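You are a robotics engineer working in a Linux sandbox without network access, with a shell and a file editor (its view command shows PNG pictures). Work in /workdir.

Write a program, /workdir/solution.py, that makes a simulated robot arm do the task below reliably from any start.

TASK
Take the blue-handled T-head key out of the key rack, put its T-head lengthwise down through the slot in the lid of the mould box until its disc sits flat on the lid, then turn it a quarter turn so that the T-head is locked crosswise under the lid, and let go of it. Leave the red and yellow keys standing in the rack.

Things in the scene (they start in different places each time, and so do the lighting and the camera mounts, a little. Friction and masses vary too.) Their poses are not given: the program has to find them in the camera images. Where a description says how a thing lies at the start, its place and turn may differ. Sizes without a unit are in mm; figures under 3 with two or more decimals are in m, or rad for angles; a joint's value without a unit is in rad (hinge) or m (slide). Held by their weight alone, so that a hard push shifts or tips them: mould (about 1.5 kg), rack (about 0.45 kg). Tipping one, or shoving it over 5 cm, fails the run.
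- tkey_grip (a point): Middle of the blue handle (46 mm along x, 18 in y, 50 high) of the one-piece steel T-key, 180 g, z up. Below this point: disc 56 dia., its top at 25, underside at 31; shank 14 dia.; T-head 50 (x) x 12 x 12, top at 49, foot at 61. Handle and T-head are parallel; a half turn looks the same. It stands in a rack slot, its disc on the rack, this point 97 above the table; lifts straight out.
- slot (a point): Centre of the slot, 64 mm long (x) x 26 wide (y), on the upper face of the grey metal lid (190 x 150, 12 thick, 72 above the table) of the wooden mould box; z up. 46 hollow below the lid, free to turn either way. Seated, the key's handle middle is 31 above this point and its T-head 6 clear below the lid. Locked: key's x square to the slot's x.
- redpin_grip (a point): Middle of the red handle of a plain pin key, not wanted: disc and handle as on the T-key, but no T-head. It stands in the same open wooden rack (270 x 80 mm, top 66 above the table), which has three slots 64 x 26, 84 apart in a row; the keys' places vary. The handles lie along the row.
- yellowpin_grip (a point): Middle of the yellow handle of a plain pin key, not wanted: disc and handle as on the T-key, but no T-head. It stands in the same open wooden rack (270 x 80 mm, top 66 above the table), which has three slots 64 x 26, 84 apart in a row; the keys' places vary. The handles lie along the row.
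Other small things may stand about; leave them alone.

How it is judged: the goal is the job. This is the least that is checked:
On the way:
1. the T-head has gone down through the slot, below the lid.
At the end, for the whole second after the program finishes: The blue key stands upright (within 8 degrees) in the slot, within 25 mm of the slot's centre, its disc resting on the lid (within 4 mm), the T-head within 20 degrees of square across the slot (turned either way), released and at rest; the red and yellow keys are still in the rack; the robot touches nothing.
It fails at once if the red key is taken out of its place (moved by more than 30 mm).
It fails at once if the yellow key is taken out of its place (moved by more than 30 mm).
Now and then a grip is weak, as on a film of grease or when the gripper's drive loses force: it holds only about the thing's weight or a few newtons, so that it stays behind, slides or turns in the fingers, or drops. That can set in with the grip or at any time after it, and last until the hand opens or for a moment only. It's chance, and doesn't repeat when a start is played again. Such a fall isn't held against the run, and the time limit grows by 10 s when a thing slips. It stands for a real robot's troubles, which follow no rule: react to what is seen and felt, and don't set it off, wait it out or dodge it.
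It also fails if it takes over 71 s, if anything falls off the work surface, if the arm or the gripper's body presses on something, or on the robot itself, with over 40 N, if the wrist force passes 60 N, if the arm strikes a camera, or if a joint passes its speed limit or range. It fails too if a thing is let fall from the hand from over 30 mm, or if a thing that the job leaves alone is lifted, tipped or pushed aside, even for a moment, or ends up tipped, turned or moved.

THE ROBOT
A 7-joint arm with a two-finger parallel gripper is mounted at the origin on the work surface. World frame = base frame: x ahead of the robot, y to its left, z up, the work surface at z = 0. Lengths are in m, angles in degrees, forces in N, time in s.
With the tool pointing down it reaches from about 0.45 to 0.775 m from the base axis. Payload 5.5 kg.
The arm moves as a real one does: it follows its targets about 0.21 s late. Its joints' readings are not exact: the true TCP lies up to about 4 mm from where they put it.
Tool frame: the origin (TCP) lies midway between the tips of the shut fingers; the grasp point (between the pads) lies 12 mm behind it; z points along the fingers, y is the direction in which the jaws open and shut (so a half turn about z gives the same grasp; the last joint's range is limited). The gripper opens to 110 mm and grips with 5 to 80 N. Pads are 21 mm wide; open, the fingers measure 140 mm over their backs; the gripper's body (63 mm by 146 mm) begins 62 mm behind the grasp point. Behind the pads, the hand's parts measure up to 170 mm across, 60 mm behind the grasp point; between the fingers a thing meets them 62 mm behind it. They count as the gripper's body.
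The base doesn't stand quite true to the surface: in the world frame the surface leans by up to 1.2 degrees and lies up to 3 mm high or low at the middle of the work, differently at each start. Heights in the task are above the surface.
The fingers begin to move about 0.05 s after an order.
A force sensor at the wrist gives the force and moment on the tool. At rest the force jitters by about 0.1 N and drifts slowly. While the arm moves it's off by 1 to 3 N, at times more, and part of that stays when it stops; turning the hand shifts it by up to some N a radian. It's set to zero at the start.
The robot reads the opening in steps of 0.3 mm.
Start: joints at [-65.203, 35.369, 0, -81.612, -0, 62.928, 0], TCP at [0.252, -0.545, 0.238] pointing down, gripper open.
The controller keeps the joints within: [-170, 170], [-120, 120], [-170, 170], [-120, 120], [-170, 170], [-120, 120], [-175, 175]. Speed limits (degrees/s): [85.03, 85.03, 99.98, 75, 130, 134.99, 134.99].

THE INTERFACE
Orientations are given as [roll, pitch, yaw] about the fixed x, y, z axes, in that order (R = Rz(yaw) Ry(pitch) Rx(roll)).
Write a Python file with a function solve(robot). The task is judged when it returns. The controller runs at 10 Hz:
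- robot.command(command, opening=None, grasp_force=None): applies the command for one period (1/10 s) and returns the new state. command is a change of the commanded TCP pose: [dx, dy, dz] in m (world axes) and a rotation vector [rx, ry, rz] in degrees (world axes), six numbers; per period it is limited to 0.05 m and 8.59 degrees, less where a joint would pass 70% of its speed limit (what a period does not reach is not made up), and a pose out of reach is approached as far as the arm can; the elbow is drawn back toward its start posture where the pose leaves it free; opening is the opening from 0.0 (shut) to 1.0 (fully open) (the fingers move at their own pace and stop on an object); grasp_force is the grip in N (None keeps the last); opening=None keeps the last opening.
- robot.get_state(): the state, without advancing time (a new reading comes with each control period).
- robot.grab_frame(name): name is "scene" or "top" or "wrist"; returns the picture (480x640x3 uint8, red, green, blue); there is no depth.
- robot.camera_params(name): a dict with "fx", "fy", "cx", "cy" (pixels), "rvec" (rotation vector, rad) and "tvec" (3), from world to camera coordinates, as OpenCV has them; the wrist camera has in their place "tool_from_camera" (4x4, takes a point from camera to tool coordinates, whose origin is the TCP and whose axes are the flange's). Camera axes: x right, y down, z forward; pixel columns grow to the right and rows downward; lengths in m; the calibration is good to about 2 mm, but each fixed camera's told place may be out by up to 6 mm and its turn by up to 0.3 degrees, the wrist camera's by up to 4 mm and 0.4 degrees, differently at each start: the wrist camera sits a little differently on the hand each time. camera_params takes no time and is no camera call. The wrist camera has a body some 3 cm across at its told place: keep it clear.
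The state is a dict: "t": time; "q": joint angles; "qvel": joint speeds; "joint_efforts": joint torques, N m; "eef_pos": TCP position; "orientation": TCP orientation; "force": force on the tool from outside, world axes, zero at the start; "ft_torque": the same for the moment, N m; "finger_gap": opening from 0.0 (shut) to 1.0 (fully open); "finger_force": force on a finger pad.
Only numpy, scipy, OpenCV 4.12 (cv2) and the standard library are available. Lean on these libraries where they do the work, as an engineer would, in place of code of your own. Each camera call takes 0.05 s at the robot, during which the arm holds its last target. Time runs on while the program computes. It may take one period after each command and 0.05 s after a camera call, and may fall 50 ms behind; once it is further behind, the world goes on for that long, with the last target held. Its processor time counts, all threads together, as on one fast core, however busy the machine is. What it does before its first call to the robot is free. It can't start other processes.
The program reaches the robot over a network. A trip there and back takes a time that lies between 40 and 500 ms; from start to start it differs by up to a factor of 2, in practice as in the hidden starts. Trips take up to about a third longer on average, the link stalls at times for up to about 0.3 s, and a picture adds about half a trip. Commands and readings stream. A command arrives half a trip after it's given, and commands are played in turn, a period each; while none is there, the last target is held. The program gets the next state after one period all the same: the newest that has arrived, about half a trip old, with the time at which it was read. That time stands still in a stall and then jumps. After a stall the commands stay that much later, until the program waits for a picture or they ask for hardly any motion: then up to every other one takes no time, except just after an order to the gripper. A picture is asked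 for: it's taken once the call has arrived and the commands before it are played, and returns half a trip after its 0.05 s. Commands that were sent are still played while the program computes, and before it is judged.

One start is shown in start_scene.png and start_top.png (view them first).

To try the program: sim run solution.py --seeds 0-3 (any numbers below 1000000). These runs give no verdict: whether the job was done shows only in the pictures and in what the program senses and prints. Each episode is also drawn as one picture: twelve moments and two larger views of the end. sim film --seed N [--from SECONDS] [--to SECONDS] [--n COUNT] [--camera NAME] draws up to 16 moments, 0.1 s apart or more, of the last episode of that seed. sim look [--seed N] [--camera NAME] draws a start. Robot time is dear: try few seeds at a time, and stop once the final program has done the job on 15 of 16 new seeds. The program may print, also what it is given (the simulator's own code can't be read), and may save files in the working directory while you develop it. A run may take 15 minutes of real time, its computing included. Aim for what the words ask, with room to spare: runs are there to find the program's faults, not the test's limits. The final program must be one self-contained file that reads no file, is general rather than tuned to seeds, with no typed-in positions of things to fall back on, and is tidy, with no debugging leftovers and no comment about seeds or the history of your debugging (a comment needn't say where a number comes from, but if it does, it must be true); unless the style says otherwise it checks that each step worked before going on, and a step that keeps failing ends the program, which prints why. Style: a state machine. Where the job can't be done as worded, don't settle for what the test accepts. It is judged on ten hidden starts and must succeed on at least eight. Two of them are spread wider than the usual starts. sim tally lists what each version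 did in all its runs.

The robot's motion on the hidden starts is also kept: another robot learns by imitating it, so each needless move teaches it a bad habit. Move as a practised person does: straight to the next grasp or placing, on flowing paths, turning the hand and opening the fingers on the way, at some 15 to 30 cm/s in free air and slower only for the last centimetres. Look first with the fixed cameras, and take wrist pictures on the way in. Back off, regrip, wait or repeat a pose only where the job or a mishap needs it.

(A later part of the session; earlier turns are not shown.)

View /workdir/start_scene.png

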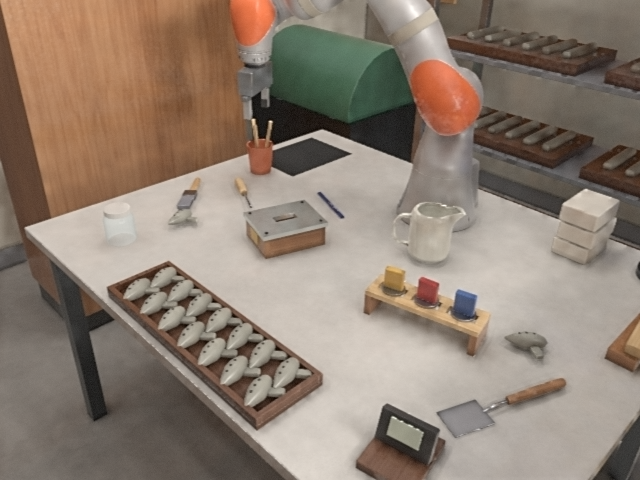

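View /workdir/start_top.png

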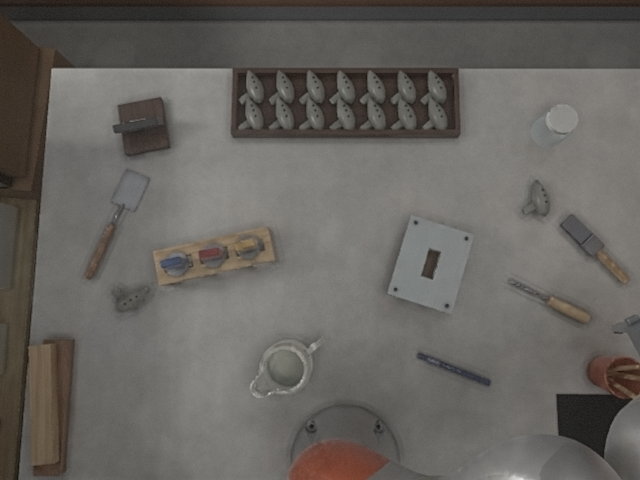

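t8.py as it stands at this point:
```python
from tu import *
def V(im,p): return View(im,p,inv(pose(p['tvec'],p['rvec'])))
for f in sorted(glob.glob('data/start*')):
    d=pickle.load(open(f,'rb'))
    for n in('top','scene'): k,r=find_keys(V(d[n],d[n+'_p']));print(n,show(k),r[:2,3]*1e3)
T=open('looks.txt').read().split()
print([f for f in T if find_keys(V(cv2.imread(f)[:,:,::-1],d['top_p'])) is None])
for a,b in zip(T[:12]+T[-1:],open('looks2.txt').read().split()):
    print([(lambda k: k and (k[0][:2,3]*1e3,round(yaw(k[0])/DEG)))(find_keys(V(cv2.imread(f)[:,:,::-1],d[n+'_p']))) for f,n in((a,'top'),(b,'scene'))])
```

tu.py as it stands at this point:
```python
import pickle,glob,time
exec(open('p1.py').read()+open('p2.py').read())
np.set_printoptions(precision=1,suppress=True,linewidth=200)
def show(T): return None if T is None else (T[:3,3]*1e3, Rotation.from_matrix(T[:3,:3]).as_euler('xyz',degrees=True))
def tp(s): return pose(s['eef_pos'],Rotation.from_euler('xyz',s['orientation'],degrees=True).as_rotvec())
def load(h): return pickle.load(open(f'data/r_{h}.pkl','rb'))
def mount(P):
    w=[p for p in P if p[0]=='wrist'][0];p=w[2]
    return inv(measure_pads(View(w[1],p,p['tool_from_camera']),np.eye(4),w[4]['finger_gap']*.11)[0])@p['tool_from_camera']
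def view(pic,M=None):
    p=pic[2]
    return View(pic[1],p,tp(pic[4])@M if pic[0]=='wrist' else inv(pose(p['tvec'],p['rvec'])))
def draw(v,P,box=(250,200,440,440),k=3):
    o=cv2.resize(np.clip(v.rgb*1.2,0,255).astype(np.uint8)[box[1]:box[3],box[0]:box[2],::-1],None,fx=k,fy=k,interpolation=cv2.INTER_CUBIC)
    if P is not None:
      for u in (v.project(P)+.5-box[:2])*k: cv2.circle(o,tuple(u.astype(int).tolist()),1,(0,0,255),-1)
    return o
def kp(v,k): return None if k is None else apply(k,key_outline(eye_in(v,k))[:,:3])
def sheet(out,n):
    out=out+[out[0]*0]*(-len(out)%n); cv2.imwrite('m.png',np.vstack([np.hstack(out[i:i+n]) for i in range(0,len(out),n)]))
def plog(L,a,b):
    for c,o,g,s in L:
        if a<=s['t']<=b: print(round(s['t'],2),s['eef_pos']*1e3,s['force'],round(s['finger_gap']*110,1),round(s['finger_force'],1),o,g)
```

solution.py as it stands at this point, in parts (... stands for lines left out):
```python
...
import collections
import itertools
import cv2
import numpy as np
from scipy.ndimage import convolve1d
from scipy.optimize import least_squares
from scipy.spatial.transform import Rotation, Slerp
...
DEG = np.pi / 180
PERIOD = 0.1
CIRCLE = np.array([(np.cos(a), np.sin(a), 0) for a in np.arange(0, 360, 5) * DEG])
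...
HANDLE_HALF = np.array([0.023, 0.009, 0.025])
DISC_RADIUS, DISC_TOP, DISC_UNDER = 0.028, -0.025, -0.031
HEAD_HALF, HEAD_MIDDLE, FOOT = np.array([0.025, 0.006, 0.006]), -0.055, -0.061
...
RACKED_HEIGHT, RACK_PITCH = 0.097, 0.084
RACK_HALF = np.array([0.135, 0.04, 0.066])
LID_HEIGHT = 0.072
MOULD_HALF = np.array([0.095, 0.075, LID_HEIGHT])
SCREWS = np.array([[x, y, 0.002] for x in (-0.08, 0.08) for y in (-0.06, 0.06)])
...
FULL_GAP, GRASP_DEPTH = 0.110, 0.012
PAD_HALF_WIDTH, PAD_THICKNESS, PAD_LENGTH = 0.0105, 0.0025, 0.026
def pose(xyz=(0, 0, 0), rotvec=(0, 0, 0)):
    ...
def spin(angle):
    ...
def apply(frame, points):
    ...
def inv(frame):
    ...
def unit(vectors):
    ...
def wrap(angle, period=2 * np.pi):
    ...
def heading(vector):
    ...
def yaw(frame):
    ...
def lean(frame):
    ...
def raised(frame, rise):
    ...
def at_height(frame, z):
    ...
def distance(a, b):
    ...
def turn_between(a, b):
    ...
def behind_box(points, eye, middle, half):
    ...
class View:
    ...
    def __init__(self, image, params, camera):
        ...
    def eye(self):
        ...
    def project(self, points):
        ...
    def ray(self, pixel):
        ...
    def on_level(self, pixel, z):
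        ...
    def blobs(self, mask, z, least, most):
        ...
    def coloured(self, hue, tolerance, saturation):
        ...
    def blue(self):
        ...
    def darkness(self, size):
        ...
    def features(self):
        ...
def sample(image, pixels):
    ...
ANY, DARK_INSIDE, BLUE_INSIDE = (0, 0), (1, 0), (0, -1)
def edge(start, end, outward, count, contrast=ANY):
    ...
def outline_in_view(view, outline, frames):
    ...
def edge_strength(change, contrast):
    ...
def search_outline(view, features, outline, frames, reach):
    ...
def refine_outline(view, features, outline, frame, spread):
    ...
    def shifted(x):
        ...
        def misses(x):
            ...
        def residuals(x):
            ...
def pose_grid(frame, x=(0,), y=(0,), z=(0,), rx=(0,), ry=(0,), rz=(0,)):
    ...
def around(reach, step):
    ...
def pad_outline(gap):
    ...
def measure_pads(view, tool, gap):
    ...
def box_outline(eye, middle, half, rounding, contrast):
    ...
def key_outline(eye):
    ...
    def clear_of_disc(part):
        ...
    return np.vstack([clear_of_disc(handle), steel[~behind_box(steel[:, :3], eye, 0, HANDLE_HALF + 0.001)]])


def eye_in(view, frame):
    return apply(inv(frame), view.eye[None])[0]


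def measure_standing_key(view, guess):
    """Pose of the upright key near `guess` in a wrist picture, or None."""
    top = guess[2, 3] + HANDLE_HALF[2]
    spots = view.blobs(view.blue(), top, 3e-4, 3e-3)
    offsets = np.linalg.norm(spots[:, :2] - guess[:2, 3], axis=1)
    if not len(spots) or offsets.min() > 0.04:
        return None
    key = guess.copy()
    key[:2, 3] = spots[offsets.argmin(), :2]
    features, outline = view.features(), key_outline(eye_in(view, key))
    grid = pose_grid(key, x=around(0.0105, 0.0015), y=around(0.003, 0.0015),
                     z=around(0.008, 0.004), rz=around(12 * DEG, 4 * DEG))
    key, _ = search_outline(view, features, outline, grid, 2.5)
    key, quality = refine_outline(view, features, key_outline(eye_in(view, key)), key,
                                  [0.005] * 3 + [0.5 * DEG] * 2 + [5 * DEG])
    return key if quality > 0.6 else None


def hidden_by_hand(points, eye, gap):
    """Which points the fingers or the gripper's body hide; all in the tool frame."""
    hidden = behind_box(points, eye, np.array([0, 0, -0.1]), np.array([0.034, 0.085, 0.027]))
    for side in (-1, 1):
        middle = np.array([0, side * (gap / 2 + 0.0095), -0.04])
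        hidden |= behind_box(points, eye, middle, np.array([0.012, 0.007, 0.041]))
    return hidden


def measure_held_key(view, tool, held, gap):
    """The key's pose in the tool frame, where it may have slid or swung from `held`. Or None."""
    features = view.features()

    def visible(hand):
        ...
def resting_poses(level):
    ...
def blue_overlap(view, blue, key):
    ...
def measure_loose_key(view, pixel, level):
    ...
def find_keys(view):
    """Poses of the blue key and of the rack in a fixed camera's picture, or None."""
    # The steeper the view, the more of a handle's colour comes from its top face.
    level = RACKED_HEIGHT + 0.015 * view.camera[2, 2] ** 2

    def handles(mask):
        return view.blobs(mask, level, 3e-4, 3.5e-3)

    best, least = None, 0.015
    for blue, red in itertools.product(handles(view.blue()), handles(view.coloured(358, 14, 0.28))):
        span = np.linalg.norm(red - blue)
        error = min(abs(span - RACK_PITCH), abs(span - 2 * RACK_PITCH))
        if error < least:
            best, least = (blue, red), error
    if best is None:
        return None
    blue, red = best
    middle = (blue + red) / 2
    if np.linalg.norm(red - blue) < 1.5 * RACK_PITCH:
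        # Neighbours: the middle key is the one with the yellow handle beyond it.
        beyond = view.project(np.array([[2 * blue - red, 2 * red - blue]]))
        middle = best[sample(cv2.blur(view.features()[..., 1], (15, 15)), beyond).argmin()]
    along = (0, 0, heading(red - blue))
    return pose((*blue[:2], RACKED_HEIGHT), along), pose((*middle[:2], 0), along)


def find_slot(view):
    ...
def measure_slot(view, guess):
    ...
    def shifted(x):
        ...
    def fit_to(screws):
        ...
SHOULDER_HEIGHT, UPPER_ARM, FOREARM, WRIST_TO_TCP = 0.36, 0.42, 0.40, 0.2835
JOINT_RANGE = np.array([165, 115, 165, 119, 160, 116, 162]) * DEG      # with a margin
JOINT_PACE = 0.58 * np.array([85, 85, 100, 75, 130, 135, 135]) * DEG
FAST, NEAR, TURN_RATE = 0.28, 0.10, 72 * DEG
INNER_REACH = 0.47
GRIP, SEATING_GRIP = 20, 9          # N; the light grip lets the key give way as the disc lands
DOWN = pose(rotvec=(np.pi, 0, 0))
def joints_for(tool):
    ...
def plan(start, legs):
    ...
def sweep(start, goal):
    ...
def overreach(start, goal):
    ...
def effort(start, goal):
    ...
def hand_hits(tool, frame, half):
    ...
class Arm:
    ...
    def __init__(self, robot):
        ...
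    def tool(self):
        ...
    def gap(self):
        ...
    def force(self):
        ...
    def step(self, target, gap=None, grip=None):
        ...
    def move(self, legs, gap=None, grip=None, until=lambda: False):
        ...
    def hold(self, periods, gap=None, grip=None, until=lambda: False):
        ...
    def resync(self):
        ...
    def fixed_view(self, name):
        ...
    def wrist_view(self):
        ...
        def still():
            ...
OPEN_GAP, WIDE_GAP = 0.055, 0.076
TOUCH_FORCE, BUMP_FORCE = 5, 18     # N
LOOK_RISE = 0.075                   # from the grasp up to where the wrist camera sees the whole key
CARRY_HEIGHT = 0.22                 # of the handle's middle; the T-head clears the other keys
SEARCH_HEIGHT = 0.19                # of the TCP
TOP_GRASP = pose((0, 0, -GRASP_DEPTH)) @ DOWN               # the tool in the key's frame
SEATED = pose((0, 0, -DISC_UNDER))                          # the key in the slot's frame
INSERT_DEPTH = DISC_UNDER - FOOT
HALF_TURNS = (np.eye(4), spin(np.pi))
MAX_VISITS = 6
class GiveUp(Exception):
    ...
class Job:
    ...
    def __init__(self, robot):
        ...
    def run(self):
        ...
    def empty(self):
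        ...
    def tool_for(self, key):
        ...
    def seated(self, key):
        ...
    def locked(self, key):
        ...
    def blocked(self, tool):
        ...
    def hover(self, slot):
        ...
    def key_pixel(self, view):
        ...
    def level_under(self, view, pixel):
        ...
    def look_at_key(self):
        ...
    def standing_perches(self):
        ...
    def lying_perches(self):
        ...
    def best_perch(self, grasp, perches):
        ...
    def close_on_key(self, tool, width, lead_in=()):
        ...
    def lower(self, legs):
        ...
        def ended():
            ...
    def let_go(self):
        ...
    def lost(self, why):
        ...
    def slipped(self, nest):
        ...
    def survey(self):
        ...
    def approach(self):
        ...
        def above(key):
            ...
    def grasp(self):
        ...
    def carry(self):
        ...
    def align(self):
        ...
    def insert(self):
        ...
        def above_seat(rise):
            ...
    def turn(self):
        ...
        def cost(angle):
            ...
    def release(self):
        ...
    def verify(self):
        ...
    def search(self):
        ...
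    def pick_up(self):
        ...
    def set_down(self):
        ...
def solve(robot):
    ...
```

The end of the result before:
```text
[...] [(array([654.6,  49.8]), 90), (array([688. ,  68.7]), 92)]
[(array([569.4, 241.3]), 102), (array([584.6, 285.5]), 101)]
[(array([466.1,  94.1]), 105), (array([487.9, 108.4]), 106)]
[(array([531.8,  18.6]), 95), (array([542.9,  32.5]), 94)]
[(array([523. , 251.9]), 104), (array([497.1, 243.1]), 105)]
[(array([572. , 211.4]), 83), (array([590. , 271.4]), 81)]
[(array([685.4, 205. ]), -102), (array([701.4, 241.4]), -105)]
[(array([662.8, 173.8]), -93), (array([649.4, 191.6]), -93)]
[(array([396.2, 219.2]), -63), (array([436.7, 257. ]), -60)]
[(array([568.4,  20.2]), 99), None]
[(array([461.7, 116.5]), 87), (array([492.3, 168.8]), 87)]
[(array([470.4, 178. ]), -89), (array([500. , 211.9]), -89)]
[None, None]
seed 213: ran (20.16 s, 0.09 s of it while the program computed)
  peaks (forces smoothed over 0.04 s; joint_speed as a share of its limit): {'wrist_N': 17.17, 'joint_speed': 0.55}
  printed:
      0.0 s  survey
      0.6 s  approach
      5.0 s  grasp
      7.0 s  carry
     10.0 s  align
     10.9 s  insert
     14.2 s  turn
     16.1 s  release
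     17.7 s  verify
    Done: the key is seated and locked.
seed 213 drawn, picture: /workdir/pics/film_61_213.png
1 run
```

```bash
cd /workdir; sed -i 's/best, least = None, 0.015/best, least = None, 0.022/' p1.py; cat p1.py p2.py | grep -v DBG > solution.py; python3 t8.py | grep -E "None|png"; for r in 300-307 308-315; do sim run solution.py --seeds $r | grep -vE " s  (survey|approach|grasp|carry|align|insert|turn|release|verify)|drawn|printed"; done; sim tally | tail -2; python3 -c "
import cv2,glob,numpy as np
I=[cv2.resize(cv2.imread(f)[675:],None,fx=.55,fy=.55,interpolation=cv2.INTER_AREA) for s in range(300,316) for f in glob.glob(f'pics/film_*_{s}.png')];print(len(I));I+=[I[0]*0]*(18-len(I))
cv2.imwrite('e.png',np.vstack([np.hstack(I[i:i+3]) for i in range(0,18,3)]))"; grep -niE "dbg|seed|pickle|open\(" solution.py; wc -l solution.py
```

View /workdir/e.png

```text
['/workdir/pics/look_38.png']
[None, (array([574.1, 246.1]), 77)]
seed 300: ran (20.24 s, 0.28 s of it while the program computed)
  peaks (forces smoothed over 0.04 s; joint_speed as a share of its limit): {'wrist_N': 19.51, 'joint_speed': 0.55}
    Done: the key is seated and locked.
seed 301: ran (19.2 s, 0.13 s of it while the program computed)
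  peaks (forces smoothed over 0.04 s; joint_speed as a share of its limit): {'wrist_N': 1.47, 'joint_speed': 0.37}
             no upright key under the hand
      4.7 s  search
      7.0 s  search
      9.2 s  search
     11.3 s  search
     13.5 s  search
     15.7 s  search
    Stopped: still not done after 6 tries of 'search'.
seed 302: ran (20.37 s, 0.23 s of it while the program computed)
  peaks (forces smoothed over 0.04 s; joint_speed as a share of its limit): {'wrist_N': 17.03, 'joint_speed': 0.56}
    Done: the key is seated and locked.
seed 303: ran (19.9 s, 0.16 s of it while the program computed)
  peaks (forces smoothed over 0.04 s; joint_speed as a share of its limit): {'wrist_N': 17.71, 'joint_speed': 0.45}
    Done: the key is seated and locked.
seed 304: ran (19.6 s, 0.17 s of it while the program computed)
  peaks (forces smoothed over 0.04 s; joint_speed as a share of its limit): {'wrist_N': 19.45, 'joint_speed': 0.45}
    Done: the key is seated and locked.
seed 305: ran (19.73 s, 0.28 s of it while the program computed)
  peaks (forces smoothed over 0.04 s; joint_speed as a share of its limit): {'wrist_N': 18.42, 'joint_speed': 0.56}
    Done: the key is seated and locked.
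seed 306: ran (20.09 s, 0.15 s of it while the program computed)
  peaks (forces smoothed over 0.04 s; joint_speed as a share of its limit): {'wrist_N': 19.52, 'joint_speed': 0.45}
    Done: the key is seated and locked.
seed 307: ran (21.42 s, 0.31 s of it while the program computed)
  peaks (forces smoothed over 0.04 s; joint_speed as a share of its limit): {'wrist_N': 16.66, 'joint_speed': 0.46}
    Done: the key is seated and locked.
8 run
seed 308: ran (20.61 s, 0.23 s of it while the program computed)
  peaks (forces smoothed over 0.04 s; joint_speed as a share of its limit): {'wrist_N': 17.03, 'joint_speed': 0.55}
    Done: the key is seated and locked.
seed 309: ran (21.54 s, 0.24 s of it while the program computed)
  peaks (forces smoothed over 0.04 s; joint_speed as a share of its limit): {'wrist_N': 16.34, 'joint_speed': 0.48}
    Done: the key is seated and locked.
seed 310: ran (19.15 s, 0.15 s of it while the program computed)
  peaks (forces smoothed over 0.04 s; joint_speed as a share of its limit): {'wrist_N': 17.05, 'joint_speed': 0.46}
    Done: the key is seated and locked.
seed 311: ran (21.93 s, 0.24 s of it while the program computed)
  peaks (forces smoothed over 0.04 s; joint_speed as a share of its limit): {'wrist_N': 18.87, 'joint_speed': 0.54}
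    Done: the key is seated and locked.
seed 312: ran (19.52 s, 0.29 s of it while the program computed)
  peaks (forces smoothed over 0.04 s; joint_speed as a share of its limit): {'wrist_N': 17.92, 'joint_speed': 0.44}
    Done: the key is seated and locked.
seed 313: ran (26.83 s, 0.26 s of it while the program computed)
  peaks (forces smoothed over 0.04 s; joint_speed as a share of its limit): {'wrist_N': 16.05, 'joint_speed': 0.47}
             the key slid out of the fingers
    Done: the key is seated and locked.
seed 314: ran (21.53 s, 0.31 s of it while the program computed)
  peaks (forces smoothed over 0.04 s; joint_speed as a share of its limit): {'wrist_N': 17.93, 'joint_speed': 0.52}
    Done: the key is seated and locked.
seed 315: ran (19.48 s, 0.07 s of it while the program computed)
  peaks (forces smoothed over 0.04 s; joint_speed as a share of its limit): {'wrist_N': 16.86, 'joint_speed': 0.46}
    Done: the key is seated and locked.
8 run
version 12, solution.py: 1 runs, on seeds 213; peak wrist force 17 N, highest fall 0 mm, largest shift of a thing to be left alone 0 mm
version 13, solution.py as it stands: 16 runs, on seeds 300-315; peak wrist force 20 N, highest fall 0 mm, largest shift of a thing to be left alone 0 mm
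16
1018 solution.py
```

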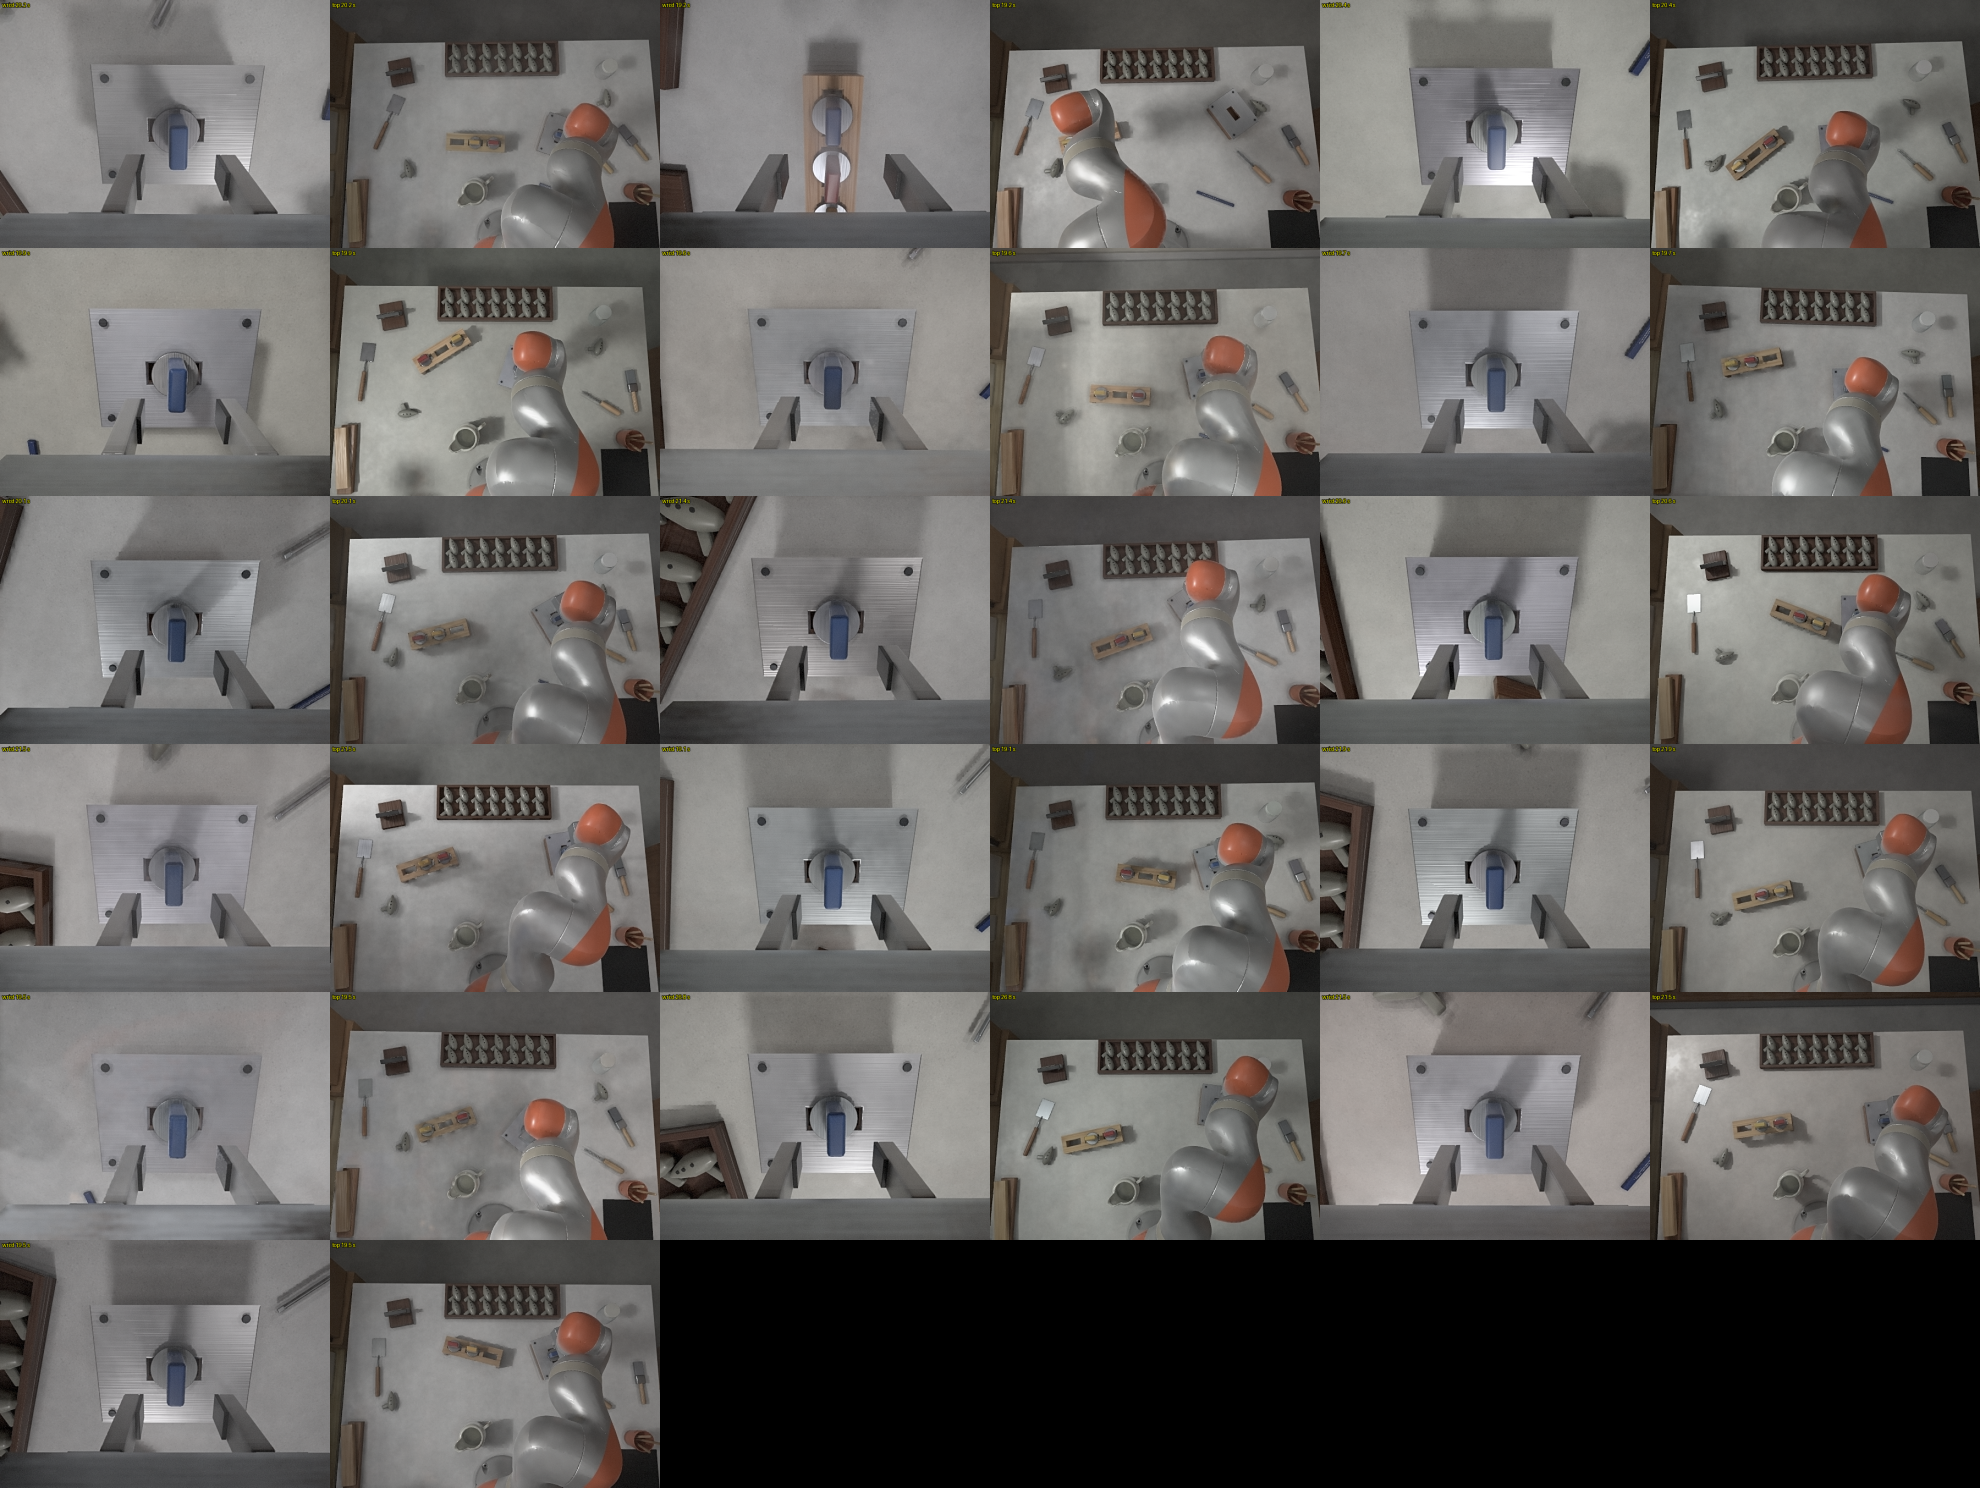

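```bash
cd /workdir; cp solution.py v13.py; python3 - <<'E'
s=open('p1.py').read()
a=s.index("def measure_standing_key");b=s.index("def hidden_by_hand")
s=s[:a]+'''def measure_standing_key(view, guess):
    """Pose of the upright key near `guess` in a wrist picture, or None."""
    features = view.features()

    def fit_near(key):
        grid = pose_grid(key, x=around(0.0105, 0.0015), y=around(0.003, 0.0015),
                         z=around(0.008, 0.004), rz=around(12 * DEG, 4 * DEG))
        key, _ = search_outline(view, features, key_outline(eye_in(view, key)), grid, 2.5)
        key, quality = refine_outline(view, features, key_outline(eye_in(view, key)), key,
                                      [0.005] * 3 + [0.5 * DEG] * 2 + [5 * DEG])
        print("DBG standing", round(quality, 2))
        return key if quality > 0.6 else None

    spots = view.blobs(view.blue(), guess[2, 3] + HANDLE_HALF[2], 3e-4, 3e-3)
    offsets = np.linalg.norm(spots[:, :2] - guess[:2, 3], axis=1)
    if offsets.min(initial=1) <= 0.04:
        key = guess.copy()
        key[:2, 3] = spots[offsets.argmin(), :2]
        key = fit_near(key)
        if key is not None:
            return key
    # Glare can wash the blue out: go by the outline alone.
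    grid = pose_grid(guess, x=around(0.03, 0.0015), y=around(0.03, 0.0015))
    return fit_near(search_outline(view, features, key_outline(eye_in(view, guess)), grid, 3)[0])


'''+s[b:]
open('p1.py','w').write(s)
E
cat p1.py p2.py | grep -v DBG > solution.py
cat > t9.py <<'E'
import tu,v13
from tu import *
Q=[];tu.print=lambda *a:Q.append(float(a[1]))
for f in sorted(glob.glob('data/r_*')):
    L,P=pickle.load(open(f,'rb'));M=mount(P);g=find_keys(view(P[0]))[0];v=view(P[1],M)
    a=measure_standing_key(v,g);same=np.allclose(a,v13.measure_standing_key(v,g))
    v.blue=lambda:np.zeros((480,640),bool);b=measure_standing_key(v,g)
    n=[measure_standing_key(v,g@pose((0,y,0))) is None for y in(-.07,.07)]
    print(same,round(distance(a,b)*1e3,1),n,Q[-3:])
for f in glob.glob('data/ex*'):
    P=pickle.load(open(f,'rb'))[1];M=mount(P);print('key gone:',measure_standing_key(view(P[6],M),find_keys(view(P[0]))[0]),Q[-1])
E
python3 t9.py; sim run solution.py --seeds 301; cp pics/$(ls -t pics | grep _301 | head -1) m.png; sim tally | tail -1
```

View /workdir/m.png

```text
True 0.1 [True, True] [0.98, 0.29, 0.34]
True 0.1 [True, True] [0.94, 0.33, 0.3]
True 0.1 [True, True] [0.96, 0.39, 0.4]
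True 0.2 [True, True] [0.84, 0.33, 0.35]
True 0.6 [True, True] [0.91, 0.24, 0.3]
True 0.2 [True, True] [0.96, 0.3, 0.25]
True 0.1 [True, True] [0.91, 0.22, 0.36]
True 2.1 [True, True] [0.94, 0.36, 0.39]
True 0.1 [True, True] [0.96, 0.32, 0.51]
True 0.3 [True, True] [0.88, 0.32, 0.33]
True 0.8 [True, True] [0.86, 0.36, 0.33]
True 0.5 [True, True] [0.87, 0.33, 0.35]
True 0.4 [True, True] [0.92, 0.3, 0.33]
True 0.9 [True, True] [0.88, 0.29, 0.3]
True 0.1 [True, True] [0.86, 0.24, 0.27]
True 0.4 [True, True] [0.83, 0.28, 0.28]
key gone: None 0.52
key gone: [[ 0.   1.   0.   0.6]
 [-1.   0.  -0.   0.1]
 [-0.  -0.   1.   0.1]
 [ 0.   0.   0.   1. ]] 0.63
seed 301: ran (20.07 s, 0.13 s of it while the program computed)
  peaks (forces smoothed over 0.04 s; joint_speed as a share of its limit): {'wrist_N': 18.0, 'joint_speed': 0.48}
  printed:
      0.0 s  survey
      0.3 s  approach
      4.6 s  grasp
      6.5 s  carry
     10.0 s  align
     10.9 s  insert
     14.3 s  turn
     16.2 s  release
     17.7 s  verify
    Done: the key is seated and locked.
seed 301 drawn, picture: /workdir/pics/film_78_301.png
1 run
version 14, solution.py as it stands: 1 runs, on seeds 301; peak wrist force 18 N, highest fall 0 mm, largest shift of a thing to be left alone 0 mm
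```

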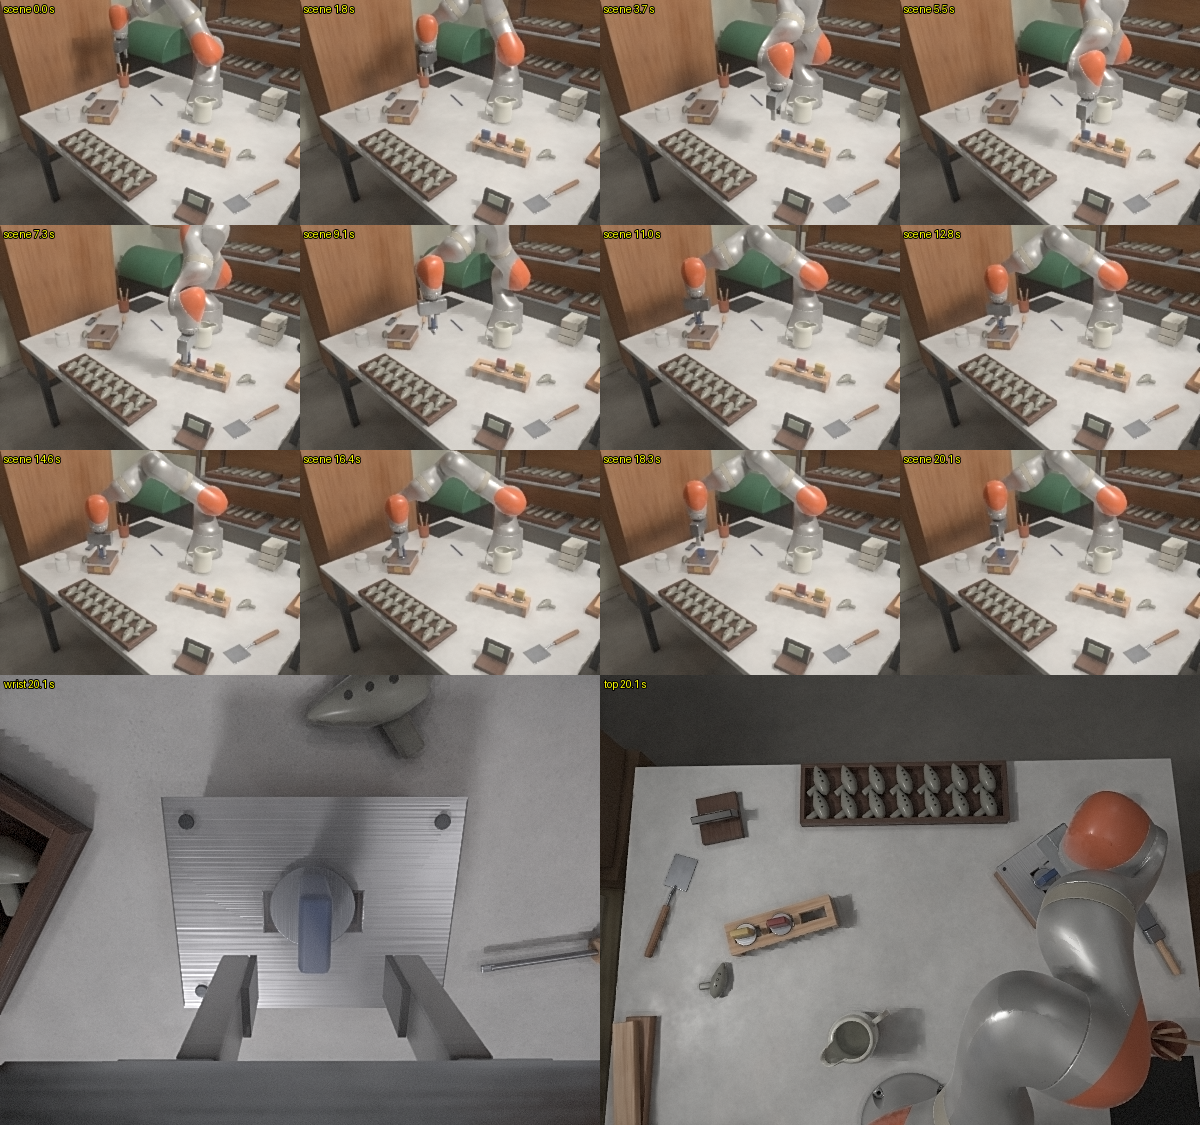

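```bash
cd /workdir; for r in 400-407 408-415; do sim run solution.py --seeds $r | tee -a final.log | grep -vE " s  (survey|approach|grasp|carry|align|insert|turn|release|verify)|drawn|printed"; done; sim tally | tail -1; python3 -c "
import cv2,glob,numpy as np
I=[cv2.resize(cv2.imread(f)[675:],None,fx=.55,fy=.55,interpolation=cv2.INTER_AREA) for s in range(400,416) for f in glob.glob(f'pics/film_*_{s}.png')];print(len(I));I+=[I[0]*0]*(18-len(I))
cv2.imwrite('e.png',np.vstack([np.hstack(I[i:i+3]) for i in range(0,18,3)]))"; grep -niE "dbg|seed|pickle|open\(" solution.py
```

View /workdir/e.png

```text
seed 400: ran (20.64 s, 0.25 s of it while the program computed)
  peaks (forces smoothed over 0.04 s; joint_speed as a share of its limit): {'wrist_N': 18.98, 'joint_speed': 0.57}
    Done: the key is seated and locked.
seed 401: ran (20.87 s, 0.13 s of it while the program computed)
  peaks (forces smoothed over 0.04 s; joint_speed as a share of its limit): {'wrist_N': 17.49, 'joint_speed': 0.47}
    Done: the key is seated and locked.
seed 402: ran (20.67 s, 0.11 s of it while the program computed)
  peaks (forces smoothed over 0.04 s; joint_speed as a share of its limit): {'wrist_N': 18.66, 'joint_speed': 0.51}
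    Done: the key is seated and locked.
seed 403: ran (20.91 s, 0.22 s of it while the program computed)
  peaks (forces smoothed over 0.04 s; joint_speed as a share of its limit): {'wrist_N': 19.32, 'joint_speed': 0.45}
    Done: the key is seated and locked.
seed 404: ran (20.39 s, 0.23 s of it while the program computed)
  peaks (forces smoothed over 0.04 s; joint_speed as a share of its limit): {'wrist_N': 18.98, 'joint_speed': 0.55}
    Done: the key is seated and locked.
seed 405: ran (19.97 s, 0.09 s of it while the program computed)
  peaks (forces smoothed over 0.04 s; joint_speed as a share of its limit): {'wrist_N': 19.6, 'joint_speed': 0.55}
    Done: the key is seated and locked.
seed 406: ran (20.47 s, 0.29 s of it while the program computed)
  peaks (forces smoothed over 0.04 s; joint_speed as a share of its limit): {'wrist_N': 17.76, 'joint_speed': 0.52}
    Done: the key is seated and locked.
seed 407: ran (21.87 s, 0.13 s of it while the program computed)
  peaks (forces smoothed over 0.04 s; joint_speed as a share of its limit): {'wrist_N': 19.29, 'joint_speed': 0.55}
    Done: the key is seated and locked.
8 run
seed 408: ran (20.97 s, 0.25 s of it while the program computed)
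  peaks (forces smoothed over 0.04 s; joint_speed as a share of its limit): {'wrist_N': 16.22, 'joint_speed': 0.46}
    Done: the key is seated and locked.
seed 409: ran (20.07 s, 0.34 s of it while the program computed)
  peaks (forces smoothed over 0.04 s; joint_speed as a share of its limit): {'wrist_N': 17.86, 'joint_speed': 0.44}
    Done: the key is seated and locked.
seed 410: ran (20.36 s, 0.05 s of it while the program computed)
  peaks (forces smoothed over 0.04 s; joint_speed as a share of its limit): {'wrist_N': 18.99, 'joint_speed': 0.48}
    Done: the key is seated and locked.
seed 411: ran (20.54 s, 0.21 s of it while the program computed)
  peaks (forces smoothed over 0.04 s; joint_speed as a share of its limit): {'wrist_N': 17.81, 'joint_speed': 0.45}
    Done: the key is seated and locked.
seed 412: ran (25.9 s, 0.09 s of it while the program computed)
  peaks (forces smoothed over 0.04 s; joint_speed as a share of its limit): {'wrist_N': 17.65, 'joint_speed': 0.56}
             the key slid out of the fingers
    Done: the key is seated and locked.
seed 413: ran (19.69 s, 0.27 s of it while the program computed)
  peaks (forces smoothed over 0.04 s; joint_speed as a share of its limit): {'wrist_N': 18.15, 'joint_speed': 0.45}
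    Done: the key is seated and locked.
seed 414: ran (21.05 s, 0.11 s of it while the program computed)
  peaks (forces smoothed over 0.04 s; joint_speed as a share of its limit): {'wrist_N': 17.41, 'joint_speed': 0.43}
    Done: the key is seated and locked.
seed 415: ran (30.01 s, 0.15 s of it while the program computed)
  peaks (forces smoothed over 0.04 s; joint_speed as a share of its limit): {'wrist_N': 17.37, 'joint_speed': 0.47}
             the key slid out of the fingers
             the key slid out of the fingers
    Done: the key is seated and locked.
8 run
version 14, solution.py as it stands: 17 runs, on seeds 301,400-415; peak wrist force 20 N, highest fall 0 mm, largest shift of a thing to be left alone 0 mm
16
```

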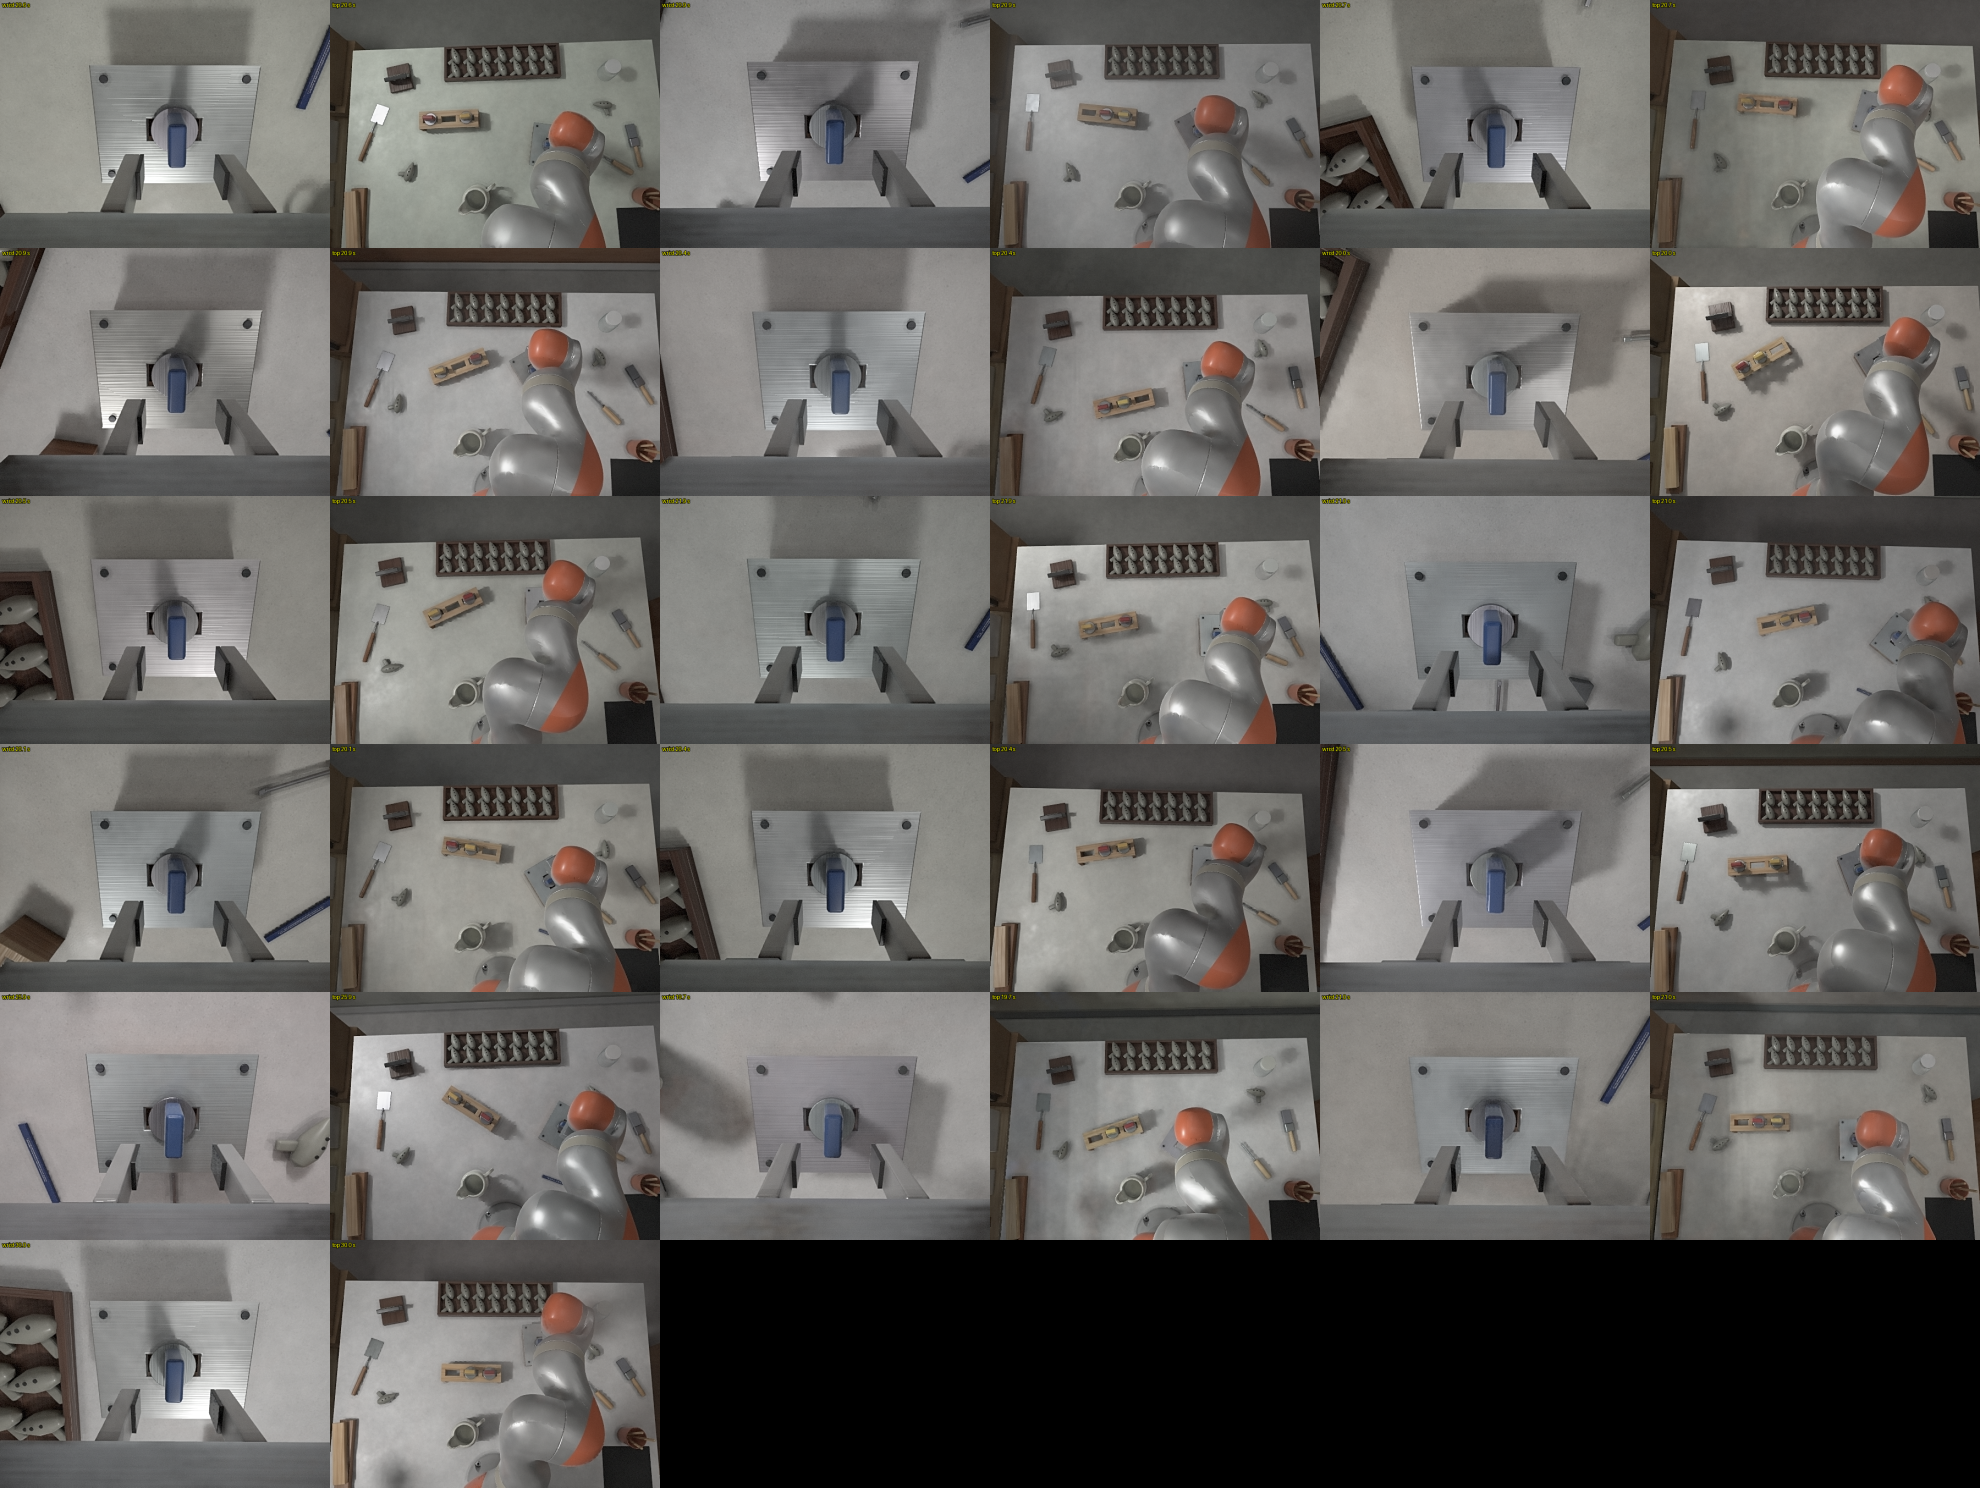

